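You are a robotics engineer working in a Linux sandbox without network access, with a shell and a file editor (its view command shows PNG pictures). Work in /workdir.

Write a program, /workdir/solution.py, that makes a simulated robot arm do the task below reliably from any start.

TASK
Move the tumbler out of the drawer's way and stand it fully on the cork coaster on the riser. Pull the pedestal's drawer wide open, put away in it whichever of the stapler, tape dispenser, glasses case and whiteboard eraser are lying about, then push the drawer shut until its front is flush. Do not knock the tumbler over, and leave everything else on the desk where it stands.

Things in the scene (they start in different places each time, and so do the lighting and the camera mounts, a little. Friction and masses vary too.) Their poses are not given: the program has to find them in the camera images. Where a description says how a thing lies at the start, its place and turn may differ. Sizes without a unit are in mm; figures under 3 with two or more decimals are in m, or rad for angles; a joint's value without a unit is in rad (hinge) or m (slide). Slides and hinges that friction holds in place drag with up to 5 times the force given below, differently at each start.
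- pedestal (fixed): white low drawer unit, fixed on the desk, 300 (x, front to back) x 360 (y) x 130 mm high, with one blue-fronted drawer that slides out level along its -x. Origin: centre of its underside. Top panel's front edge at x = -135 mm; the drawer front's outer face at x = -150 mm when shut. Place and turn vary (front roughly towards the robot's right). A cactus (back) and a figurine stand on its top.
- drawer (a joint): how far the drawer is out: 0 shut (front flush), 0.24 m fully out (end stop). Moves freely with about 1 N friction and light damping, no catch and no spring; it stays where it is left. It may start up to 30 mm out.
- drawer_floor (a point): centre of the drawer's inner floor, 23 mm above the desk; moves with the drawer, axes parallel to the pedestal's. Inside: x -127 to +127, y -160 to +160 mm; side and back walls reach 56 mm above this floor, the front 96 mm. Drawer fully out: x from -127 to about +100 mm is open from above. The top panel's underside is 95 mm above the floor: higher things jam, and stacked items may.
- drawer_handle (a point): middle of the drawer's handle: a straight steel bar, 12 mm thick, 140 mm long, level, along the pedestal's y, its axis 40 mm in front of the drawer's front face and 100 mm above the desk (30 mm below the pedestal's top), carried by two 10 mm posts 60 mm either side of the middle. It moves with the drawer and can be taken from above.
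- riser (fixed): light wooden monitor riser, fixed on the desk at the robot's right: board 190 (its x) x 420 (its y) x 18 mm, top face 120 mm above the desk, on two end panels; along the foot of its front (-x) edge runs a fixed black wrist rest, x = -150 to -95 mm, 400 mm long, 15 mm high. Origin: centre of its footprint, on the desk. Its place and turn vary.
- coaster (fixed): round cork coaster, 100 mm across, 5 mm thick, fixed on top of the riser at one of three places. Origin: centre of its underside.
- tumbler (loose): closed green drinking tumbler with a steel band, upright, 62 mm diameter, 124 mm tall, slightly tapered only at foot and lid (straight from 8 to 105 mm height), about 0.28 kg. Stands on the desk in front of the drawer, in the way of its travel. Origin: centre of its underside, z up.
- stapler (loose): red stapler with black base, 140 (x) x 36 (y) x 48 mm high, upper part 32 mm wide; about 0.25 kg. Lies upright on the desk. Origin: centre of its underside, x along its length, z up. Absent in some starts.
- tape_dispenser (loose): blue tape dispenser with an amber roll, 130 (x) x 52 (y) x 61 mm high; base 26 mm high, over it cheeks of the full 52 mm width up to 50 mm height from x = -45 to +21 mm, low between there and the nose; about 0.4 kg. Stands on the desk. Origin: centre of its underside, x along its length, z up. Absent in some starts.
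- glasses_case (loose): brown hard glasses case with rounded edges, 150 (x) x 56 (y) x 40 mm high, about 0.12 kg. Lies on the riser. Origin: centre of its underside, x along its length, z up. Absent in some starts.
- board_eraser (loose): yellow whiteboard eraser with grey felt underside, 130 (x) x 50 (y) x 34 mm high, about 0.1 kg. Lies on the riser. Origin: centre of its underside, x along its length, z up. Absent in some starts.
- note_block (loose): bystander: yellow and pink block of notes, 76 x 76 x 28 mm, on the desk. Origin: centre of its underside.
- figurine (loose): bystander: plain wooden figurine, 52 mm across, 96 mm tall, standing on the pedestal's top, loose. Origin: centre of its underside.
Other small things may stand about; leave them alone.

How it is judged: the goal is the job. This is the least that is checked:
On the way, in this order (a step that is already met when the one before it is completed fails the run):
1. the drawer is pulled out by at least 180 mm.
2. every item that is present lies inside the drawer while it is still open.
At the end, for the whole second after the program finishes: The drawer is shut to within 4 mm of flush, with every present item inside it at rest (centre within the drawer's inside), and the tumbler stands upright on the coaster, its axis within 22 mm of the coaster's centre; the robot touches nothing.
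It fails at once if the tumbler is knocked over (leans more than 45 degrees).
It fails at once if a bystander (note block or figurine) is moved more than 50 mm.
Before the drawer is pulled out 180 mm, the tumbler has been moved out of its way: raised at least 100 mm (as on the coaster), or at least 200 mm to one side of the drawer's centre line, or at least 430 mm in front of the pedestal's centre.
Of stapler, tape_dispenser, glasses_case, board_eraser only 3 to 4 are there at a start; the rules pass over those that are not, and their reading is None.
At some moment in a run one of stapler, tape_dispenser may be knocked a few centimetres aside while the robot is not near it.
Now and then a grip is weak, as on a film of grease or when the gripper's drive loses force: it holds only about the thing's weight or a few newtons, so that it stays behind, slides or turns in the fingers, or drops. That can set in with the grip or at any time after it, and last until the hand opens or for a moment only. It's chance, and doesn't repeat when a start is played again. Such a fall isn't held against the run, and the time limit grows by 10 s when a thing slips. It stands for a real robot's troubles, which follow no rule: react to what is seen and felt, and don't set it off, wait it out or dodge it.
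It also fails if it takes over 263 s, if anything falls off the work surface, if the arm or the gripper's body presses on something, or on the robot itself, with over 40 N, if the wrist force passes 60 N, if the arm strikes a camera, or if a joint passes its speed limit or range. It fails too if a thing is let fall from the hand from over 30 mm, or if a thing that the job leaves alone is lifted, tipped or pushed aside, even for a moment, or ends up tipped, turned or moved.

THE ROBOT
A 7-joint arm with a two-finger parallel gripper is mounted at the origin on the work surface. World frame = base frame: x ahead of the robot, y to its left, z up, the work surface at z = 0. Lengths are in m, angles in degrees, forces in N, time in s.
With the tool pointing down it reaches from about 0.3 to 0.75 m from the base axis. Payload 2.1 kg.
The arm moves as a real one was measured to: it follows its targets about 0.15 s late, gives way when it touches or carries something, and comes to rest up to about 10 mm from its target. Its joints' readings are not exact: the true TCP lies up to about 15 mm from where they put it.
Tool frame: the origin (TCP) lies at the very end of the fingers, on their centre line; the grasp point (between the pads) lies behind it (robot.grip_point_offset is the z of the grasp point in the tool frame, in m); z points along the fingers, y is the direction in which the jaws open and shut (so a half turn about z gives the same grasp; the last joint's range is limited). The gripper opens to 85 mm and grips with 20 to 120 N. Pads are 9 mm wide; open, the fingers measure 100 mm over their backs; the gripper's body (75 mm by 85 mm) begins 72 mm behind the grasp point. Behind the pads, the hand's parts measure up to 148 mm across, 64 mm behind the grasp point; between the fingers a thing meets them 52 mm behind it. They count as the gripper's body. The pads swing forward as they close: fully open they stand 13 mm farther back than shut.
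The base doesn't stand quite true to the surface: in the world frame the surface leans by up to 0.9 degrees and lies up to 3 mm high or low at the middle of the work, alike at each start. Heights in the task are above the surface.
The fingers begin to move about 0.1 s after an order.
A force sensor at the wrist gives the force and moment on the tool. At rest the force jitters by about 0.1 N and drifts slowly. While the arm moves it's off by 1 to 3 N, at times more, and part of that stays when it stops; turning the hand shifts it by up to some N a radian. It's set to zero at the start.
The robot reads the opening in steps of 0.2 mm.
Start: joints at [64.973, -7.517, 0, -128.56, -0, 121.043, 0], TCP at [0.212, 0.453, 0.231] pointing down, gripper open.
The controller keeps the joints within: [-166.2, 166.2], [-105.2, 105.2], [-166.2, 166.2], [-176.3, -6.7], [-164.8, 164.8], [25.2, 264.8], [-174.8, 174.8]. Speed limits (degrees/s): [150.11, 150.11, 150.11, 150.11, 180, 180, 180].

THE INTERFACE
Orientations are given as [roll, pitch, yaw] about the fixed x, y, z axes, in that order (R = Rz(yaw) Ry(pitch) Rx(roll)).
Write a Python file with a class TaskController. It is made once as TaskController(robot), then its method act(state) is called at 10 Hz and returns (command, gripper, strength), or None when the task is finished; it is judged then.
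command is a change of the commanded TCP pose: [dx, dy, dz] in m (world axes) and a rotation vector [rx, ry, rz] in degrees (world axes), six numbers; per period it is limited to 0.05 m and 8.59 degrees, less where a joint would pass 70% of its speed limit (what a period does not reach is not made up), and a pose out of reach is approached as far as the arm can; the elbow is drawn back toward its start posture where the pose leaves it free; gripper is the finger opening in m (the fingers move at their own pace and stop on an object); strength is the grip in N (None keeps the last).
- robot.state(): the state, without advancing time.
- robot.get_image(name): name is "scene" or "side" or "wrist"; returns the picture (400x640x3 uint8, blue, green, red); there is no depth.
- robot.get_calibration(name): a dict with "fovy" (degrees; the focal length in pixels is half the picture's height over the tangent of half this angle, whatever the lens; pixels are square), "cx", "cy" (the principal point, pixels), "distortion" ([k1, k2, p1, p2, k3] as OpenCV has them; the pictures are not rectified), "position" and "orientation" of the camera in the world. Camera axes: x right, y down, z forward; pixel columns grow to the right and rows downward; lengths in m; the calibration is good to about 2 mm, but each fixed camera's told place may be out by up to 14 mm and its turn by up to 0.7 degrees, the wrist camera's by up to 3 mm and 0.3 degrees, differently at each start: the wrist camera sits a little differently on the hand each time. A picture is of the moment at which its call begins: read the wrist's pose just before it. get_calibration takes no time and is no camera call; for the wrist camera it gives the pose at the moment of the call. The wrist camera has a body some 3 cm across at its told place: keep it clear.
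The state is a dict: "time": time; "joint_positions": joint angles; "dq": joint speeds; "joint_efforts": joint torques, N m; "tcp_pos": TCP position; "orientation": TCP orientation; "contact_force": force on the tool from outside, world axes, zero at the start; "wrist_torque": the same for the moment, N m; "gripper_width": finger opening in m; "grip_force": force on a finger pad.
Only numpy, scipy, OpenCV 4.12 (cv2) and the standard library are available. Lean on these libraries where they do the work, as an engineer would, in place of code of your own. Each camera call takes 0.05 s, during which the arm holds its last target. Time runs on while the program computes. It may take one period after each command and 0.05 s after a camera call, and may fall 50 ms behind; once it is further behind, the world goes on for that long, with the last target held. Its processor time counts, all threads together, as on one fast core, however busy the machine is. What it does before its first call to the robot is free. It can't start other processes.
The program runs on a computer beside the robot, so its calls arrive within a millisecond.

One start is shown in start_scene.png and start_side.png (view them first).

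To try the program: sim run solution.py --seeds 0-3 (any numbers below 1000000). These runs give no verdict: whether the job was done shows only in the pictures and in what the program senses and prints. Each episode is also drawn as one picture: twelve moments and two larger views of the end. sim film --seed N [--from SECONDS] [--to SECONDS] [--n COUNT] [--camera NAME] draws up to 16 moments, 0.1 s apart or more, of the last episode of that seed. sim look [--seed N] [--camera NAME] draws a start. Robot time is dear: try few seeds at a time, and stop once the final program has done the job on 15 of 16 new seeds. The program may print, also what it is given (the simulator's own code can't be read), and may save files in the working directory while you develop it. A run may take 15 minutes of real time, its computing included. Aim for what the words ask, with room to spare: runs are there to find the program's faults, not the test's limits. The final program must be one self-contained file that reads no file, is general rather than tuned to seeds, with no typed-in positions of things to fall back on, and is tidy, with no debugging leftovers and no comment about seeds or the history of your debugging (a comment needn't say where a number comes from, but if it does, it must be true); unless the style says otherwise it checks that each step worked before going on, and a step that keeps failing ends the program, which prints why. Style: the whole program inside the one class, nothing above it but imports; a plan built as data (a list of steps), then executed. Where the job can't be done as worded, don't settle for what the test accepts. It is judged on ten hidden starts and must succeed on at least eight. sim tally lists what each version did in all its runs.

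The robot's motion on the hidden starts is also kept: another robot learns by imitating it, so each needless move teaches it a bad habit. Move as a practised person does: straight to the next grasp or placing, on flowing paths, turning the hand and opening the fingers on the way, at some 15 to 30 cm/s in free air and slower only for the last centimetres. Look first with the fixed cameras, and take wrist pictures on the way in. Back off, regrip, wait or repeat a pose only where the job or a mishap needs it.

View /workdir/start_scene.png

View /workdir/start_side.png

```bash
cd /workdir; ls -la; sim --help; sim run --help; sim look --help; sim film --help; nproc; python3 -c "import cv2,scipy,numpy;print(cv2.__version__,scipy.__version__,numpy.__version__)"
```

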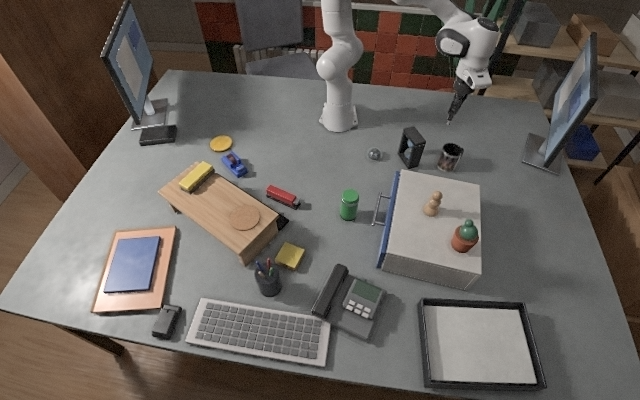

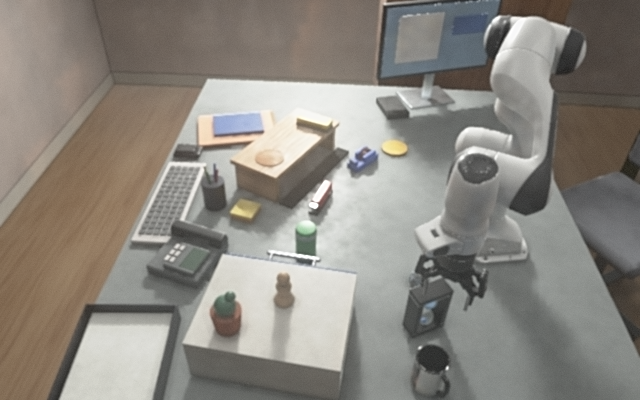

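```text
total 716
drwxr-xr-x  3 agent agent   4096 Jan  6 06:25 .
drwxr-xr-x 23 root  root    4096 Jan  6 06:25 ..
drwxr-xr-x  2 agent agent   4096 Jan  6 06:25 pics
-rw-r--r--  1 agent agent 384629 Jan  1  1970 start_scene.png
-rw-r--r--  1 agent agent 333037 Jan  1  1970 start_side.png
usage: sim [-h] {run,look,film,tally} ...

positional arguments:
  {run,look,film,tally}

options:
  -h, --help            show this help message and exit
usage: sim run [-h] [--seeds SEEDS] [--film] program

positional arguments:
  program

options:
  -h, --help     show this help message and exit
  --seeds SEEDS
  --film
usage: sim look [-h] [--seed SEED] [--camera CAMERA]

options:
  -h, --help       show this help message and exit
  --seed SEED
  --camera CAMERA
usage: sim film [-h] [--seed SEED] [--from START] [--to STOP] [--n N]
                [--camera CAMERA]

options:
  -h, --help       show this help message and exit
  --seed SEED
  --from START
  --to STOP
  --n N
  --camera CAMERA
4
4.12.0 1.16.1 2.3.5
```

```bash
cd /workdir; mkdir -p data; cat > grab.py <<'E'
import numpy as np, cv2, pickle, os, time
class TaskController:
    def __init__(s, robot):
        s.r=robot
    def act(s, st):
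        d={'st':st,'off':s.r.grip_point_offset}
        for n in ('scene','side','wrist'):
            d[n]=(s.r.get_calibration(n), s.r.get_image(n))
        k='%.5f'%d['scene'][0]['position'][0]
        pickle.dump(d,open('data/s_%s.pkl'%k,'wb'))
        print('KEY',k)
        print(st, d['off'], [d[n][0] for n in ('scene','side','wrist')], [a for a in dir(s.r) if a[0]!='_'])
        return None
E
time sim run grab.py --seeds 0-1; ls data pics
```

```text
seed 0: ran (1.45 s)
  peaks (forces smoothed over 0.04 s; joint_speed as a share of its limit): {'wrist_N': 0.03, 'joint_speed': 0.0}
  printed:
    KEY 1.24354
    {'time': 0.0, 'joint_positions': array([ 6.49721239e+01, -7.56725030e+00,  2.44301036e-03, -1.28654586e+02,
           -9.43607671e-06,  1.21041217e+02,  2.40272032e-03]), 'dq': array([-0.19409367, -0.07329625, -0.14720556,  0.01280155,  0.0961067 ,
            0.31059463,  0.0368791 ]), 'joint_efforts': array([  0.06371669, -26.10280827,  -0.05226223,  23.40128247,
             0.68944081,   2.44870306,   0.04214892]), 'tcp_pos': array([0.21124705, 0.45249436, 0.23099096]), 'orientation': array([1.79999668e+02, 4.61182343e-02, 6.49721475e+01]), 'contact_force': array([0., 0., 0.]), 'wrist_torque': array([-0.00195923, -0.0012673 , -0.00294699]), 'grip_force': 0.0, 'gripper_width': 0.08547} -0.0187 [{'fovy': 62.19303502656818, 'cx': 319.4517468616571, 'cy': 197.40156827611966, 'distortion': array([-0.07140617,  0.        ,  0.        ,  0.        ,  0.        ]), 'position': array([1.24354019, 0.12039659, 1.06535876]), 'orientation': array([-142.29152907,   -0.15616384,  100.52528365])}, {'fovy': 43.12109096826169, 'cx': 316.667092887538, 'cy': 198.8144476898944, 'distortion': array([-0.05155063,  0.        ,  0.        ,  0.        ,  0.        ]), 'position': array([0.438005  , 1.17007445, 1.06816128]), 'orientation': array([-129.28062089,   -1.33506231, -174.77938748])}, {'fovy': 67.19135110711888, 'cx': 320.5370144862841, 'cy': 196.5750802547819,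 'distortion': array([-0.02959957,  0.        ,  0.        ,  0.        ,  0.        ]), 'position': array([0.18684475, 0.37344375, 0.40402433]), 'orientation': array([1.63324836e+02, 2.11688893e-02, 1.55018766e+02])}] ['IKError', 'get_calibration', 'get_image', 'grip_point_offset', 'state']
seed 1: ran (1.45 s)
  peaks (forces smoothed over 0.04 s; joint_speed as a share of its limit): {'wrist_N': 0.03, 'joint_speed': 0.0}
  printed:
    KEY 1.24974
    {'time': 0.0, 'joint_positions': array([ 6.49736737e+01, -7.56582995e+00,  2.81618794e-04, -1.28656128e+02,
            4.28375078e-04,  1.21045317e+02, -6.60654431e-04]), 'dq': array([-0.16636187, -0.00286741,  0.21460962,  0.17686151,  0.11991186,
            0.16664494,  0.09121075]), 'joint_efforts': array([  0.06485313, -26.09435213,  -0.04819705,  23.41134857,
             0.69697343,   2.45195081,   0.04201652]), 'tcp_pos': array([0.21125292, 0.45249973, 0.23097249]), 'orientation': array([-1.79999670e+02,  4.49818761e-02,  6.49743926e+01]), 'contact_force': array([0., 0., 0.]), 'wrist_torque': array([ 0.00290812, -0.00665365,  0.00196855]), 'grip_force': 0.0, 'gripper_width': 0.08547} -0.0187 [{'fovy': 62.19303502656818, 'cx': 319.4517468616571, 'cy': 197.40156827611966, 'distortion': array([-0.07140617,  0.        ,  0.        ,  0.        ,  0.        ]), 'position': array([1.24974153, 0.10087975, 1.01950004]), 'orientation': array([-1.41825862e+02, -2.97473149e-02,  9.84711986e+01])}, {'fovy': 43.12109096826169, 'cx': 316.667092887538, 'cy': 198.8144476898944, 'distortion': array([-0.05155063,  0.        ,  0.        ,  0.        ,  0.        ]), 'position': array([0.43781255, 1.18371836, 1.08341136]), 'orientation': array([-129.2829142 ,    0.69922368, -176.67850356])}, {'fovy': 67.19135110711888, 'cx': 320.5370144862841, 'cy': 196.5750802547819, 'distortion': array([-0.02959957,  0.        ,  0.        ,  0.        ,  0.        ]), 'position': array([0.18684067, 0.3734461 , 0.40402612]), 'orientation': array([1.63324836e+02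, 2.11688893e-02, 1.55018766e+02])}] ['IKError', 'get_calibration', 'get_image', 'grip_point_offset', 'state']
2 run
data:
s_1.24354.pkl
s_1.24974.pkl

pics:

real	0m5.316s
user	0m0.053s
sys	0m0.016s
```

```bash
cd /workdir; sed -i '/print(st, d/d' grab.py; rm data/*; sim run grab.py --seeds 0-39 > grab.log; python3 - <<'E'
import re,os,pickle,cv2,numpy as np
t=open('grab.log').read()
for s,k in re.findall(r'seed (\d+):.*?KEY (\S+)',t,re.S):
    os.rename(f'data/s_{k}.pkl',f'data/start{s}.pkl')
for cam in('scene','side'):
  for j in range(2):
    ims=[pickle.load(open(f'data/start{i}.pkl','rb'))[cam][1] for i in range(9*j,9*j+9)]
    cv2.imwrite(f'm_{cam}{j}.png',np.vstack([np.hstack(ims[3*r:3*r+3]) for r in range(3)]))
d=pickle.load(open(f'data/start0.pkl','rb'));cv2.imwrite('w.png',d['wrist'][1])
E
tail -5 grab.log; ls pics
```

View /workdir/m_scene0.png

View /workdir/m_side0.png

View /workdir/w.png

```text
seed 39: ran (1.45 s)
  peaks (forces smoothed over 0.04 s; joint_speed as a share of its limit): {'wrist_N': 0.03, 'joint_speed': 0.0}
  printed:
    KEY 1.26908
40 run
```

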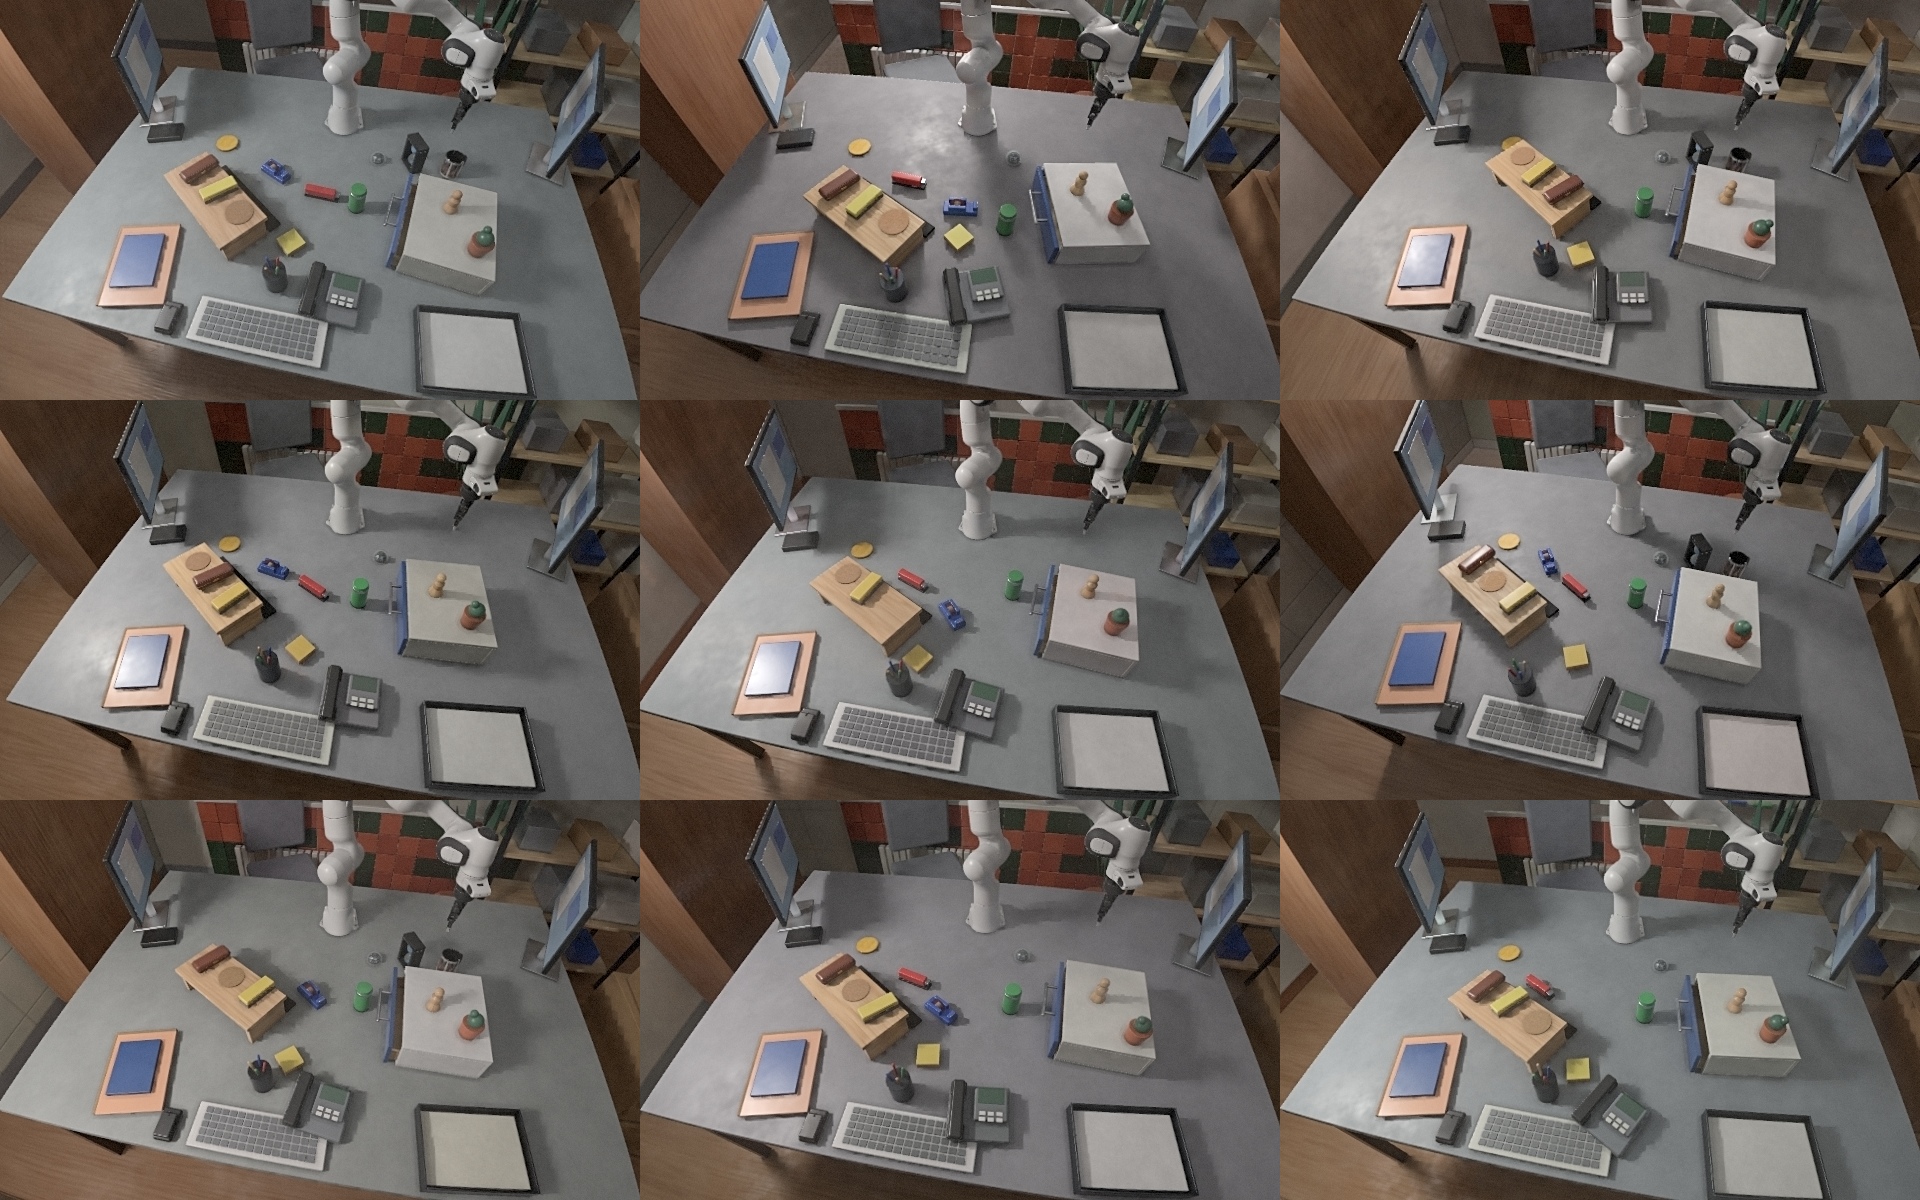

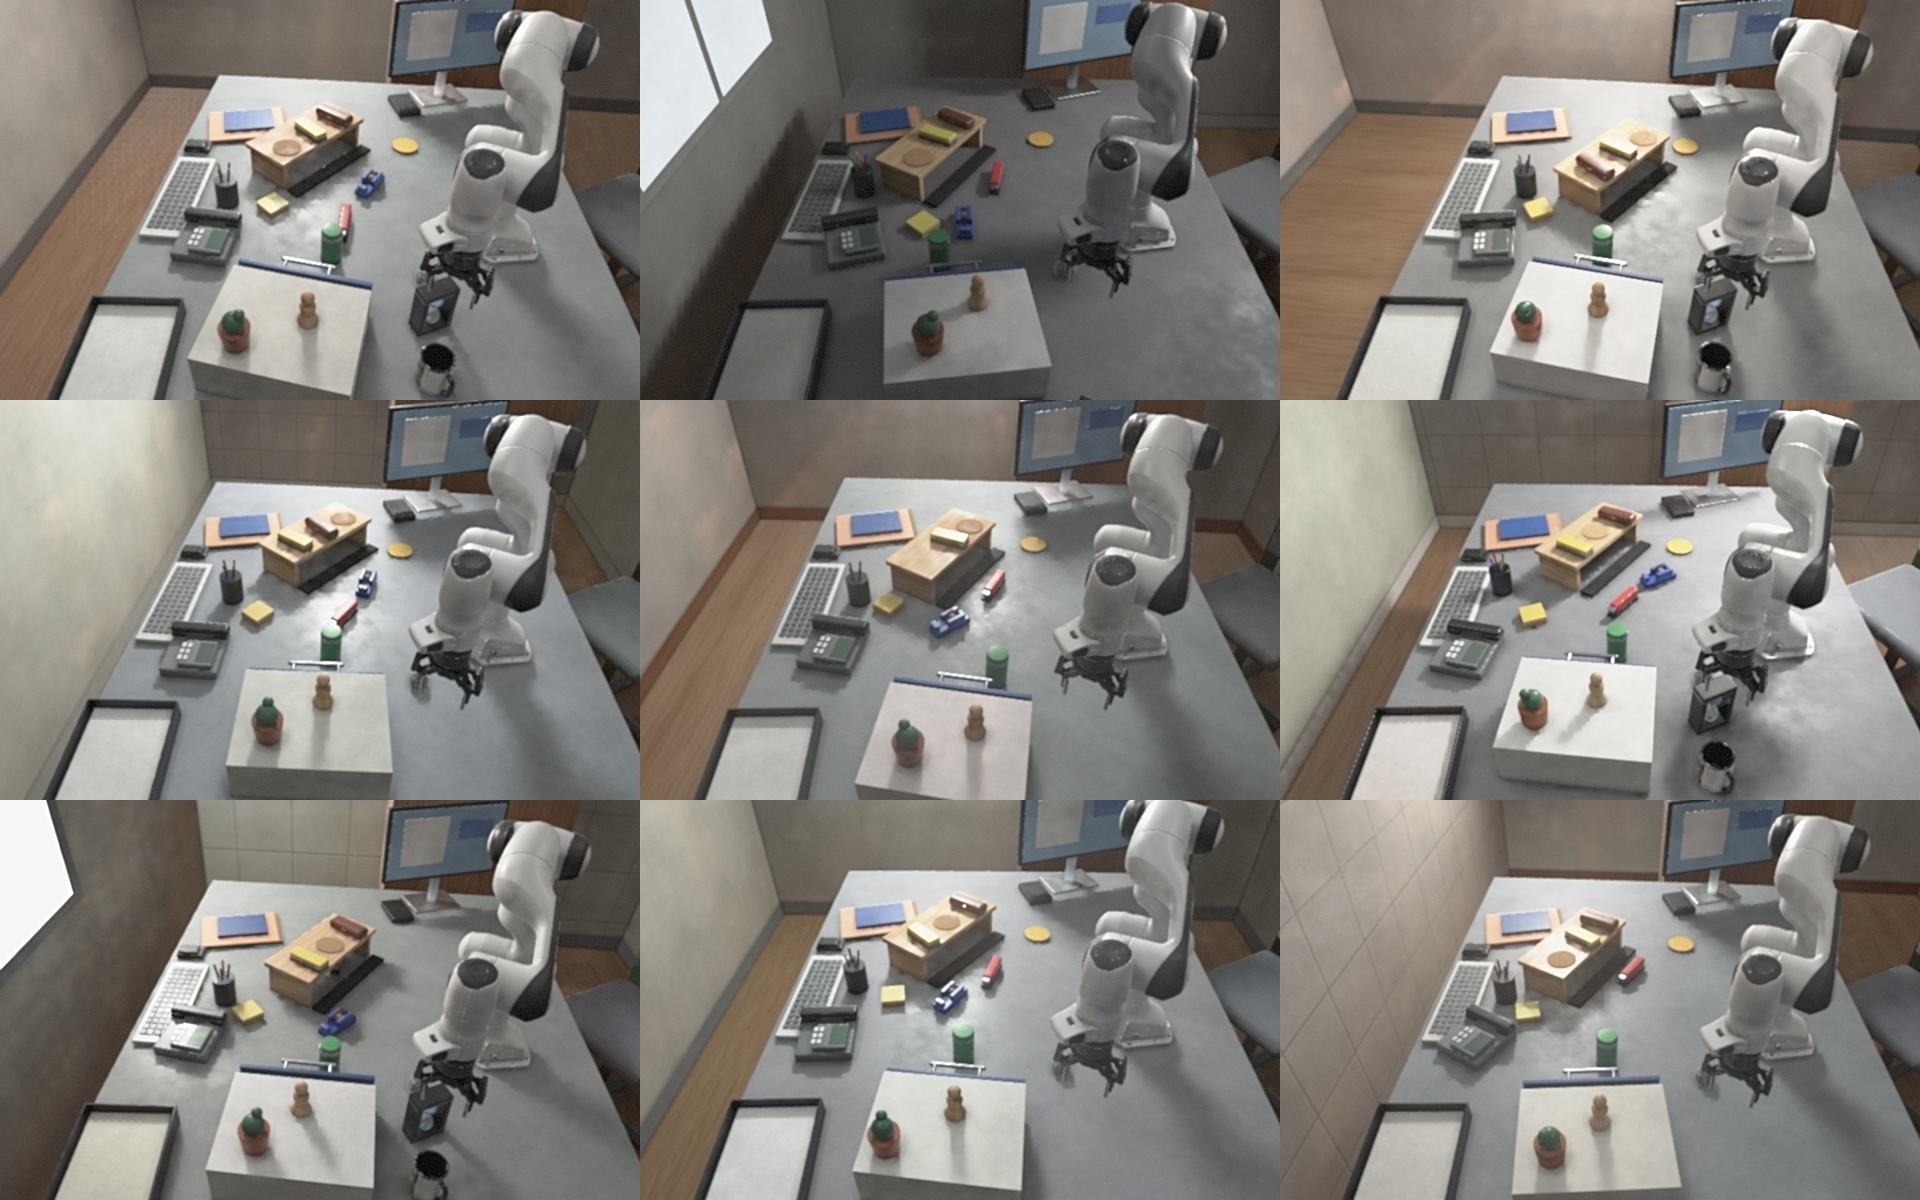

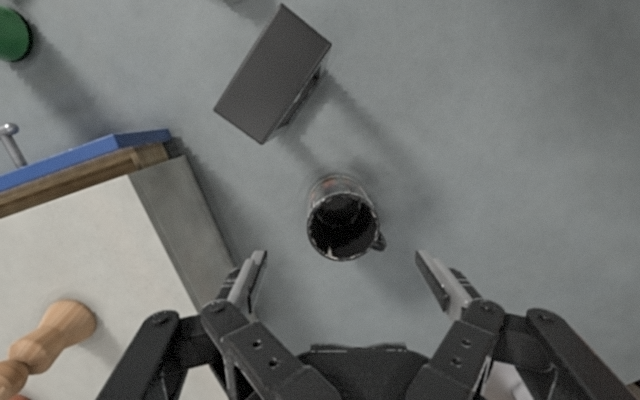

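```bash
cd /workdir; cat > util.py <<'E'
import pickle,cv2,numpy as np
from scipy.spatial.transform import Rotation as Rot
def load(i): return pickle.load(open(f'data/start{i}.pkl','rb'))
def K(c):
    f=200/np.tan(np.radians(c['fovy'])/2); return np.array([[f,0,c['cx']],[0,f,c['cy']],[0,0,1]])
def RR(o): return Rot.from_euler('xyz',o,degrees=True).as_matrix()
def proj(c,P):
    p=(np.asarray(P,float)-c['position'])@RR(c['orientation']); x=p[...,:2]/p[...,2:]
    x=x*(1+c['distortion'][0]*(x**2).sum(-1,keepdims=True)); k=K(c)
    return x*k[0,0]+k[:2,2]
def ortho(c,im,z,x0=0.0,x1=0.9,y0=-0.7,y1=0.7,res=0.0022):
    X,Y=np.meshgrid(np.arange(x0,x1,res),np.arange(y0,y1,res),indexing='ij')
    uv=proj(c,np.stack([X,Y,X*0+z],-1)).astype('f4')
    return cv2.remap(im,uv,None,cv2.INTER_CUBIC)
def tile(ims,n):
    ims=list(ims)
    while len(ims)%n: ims.append(ims[0]*0)
    return np.vstack([np.hstack(ims[i:i+n]) for i in range(0,len(ims),n)])
E
python3 - <<'E'
from util import *
d=load(2)
cv2.imwrite('a.png',np.vstack([cv2.resize(d[c][1][80:300,150:550],None,fx=3.5,fy=3.5,interpolation=cv2.INTER_CUBIC) for c in('scene','side')]))
for j in range(2):
  cv2.imwrite(f'b{j}.png',tile([ortho(*load(i)['scene'],0.12,res=0.0028) for i in range(20*j,20*j+20)],4))
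E
```

View /workdir/a.png

View /workdir/b0.png

View /workdir/b1.png

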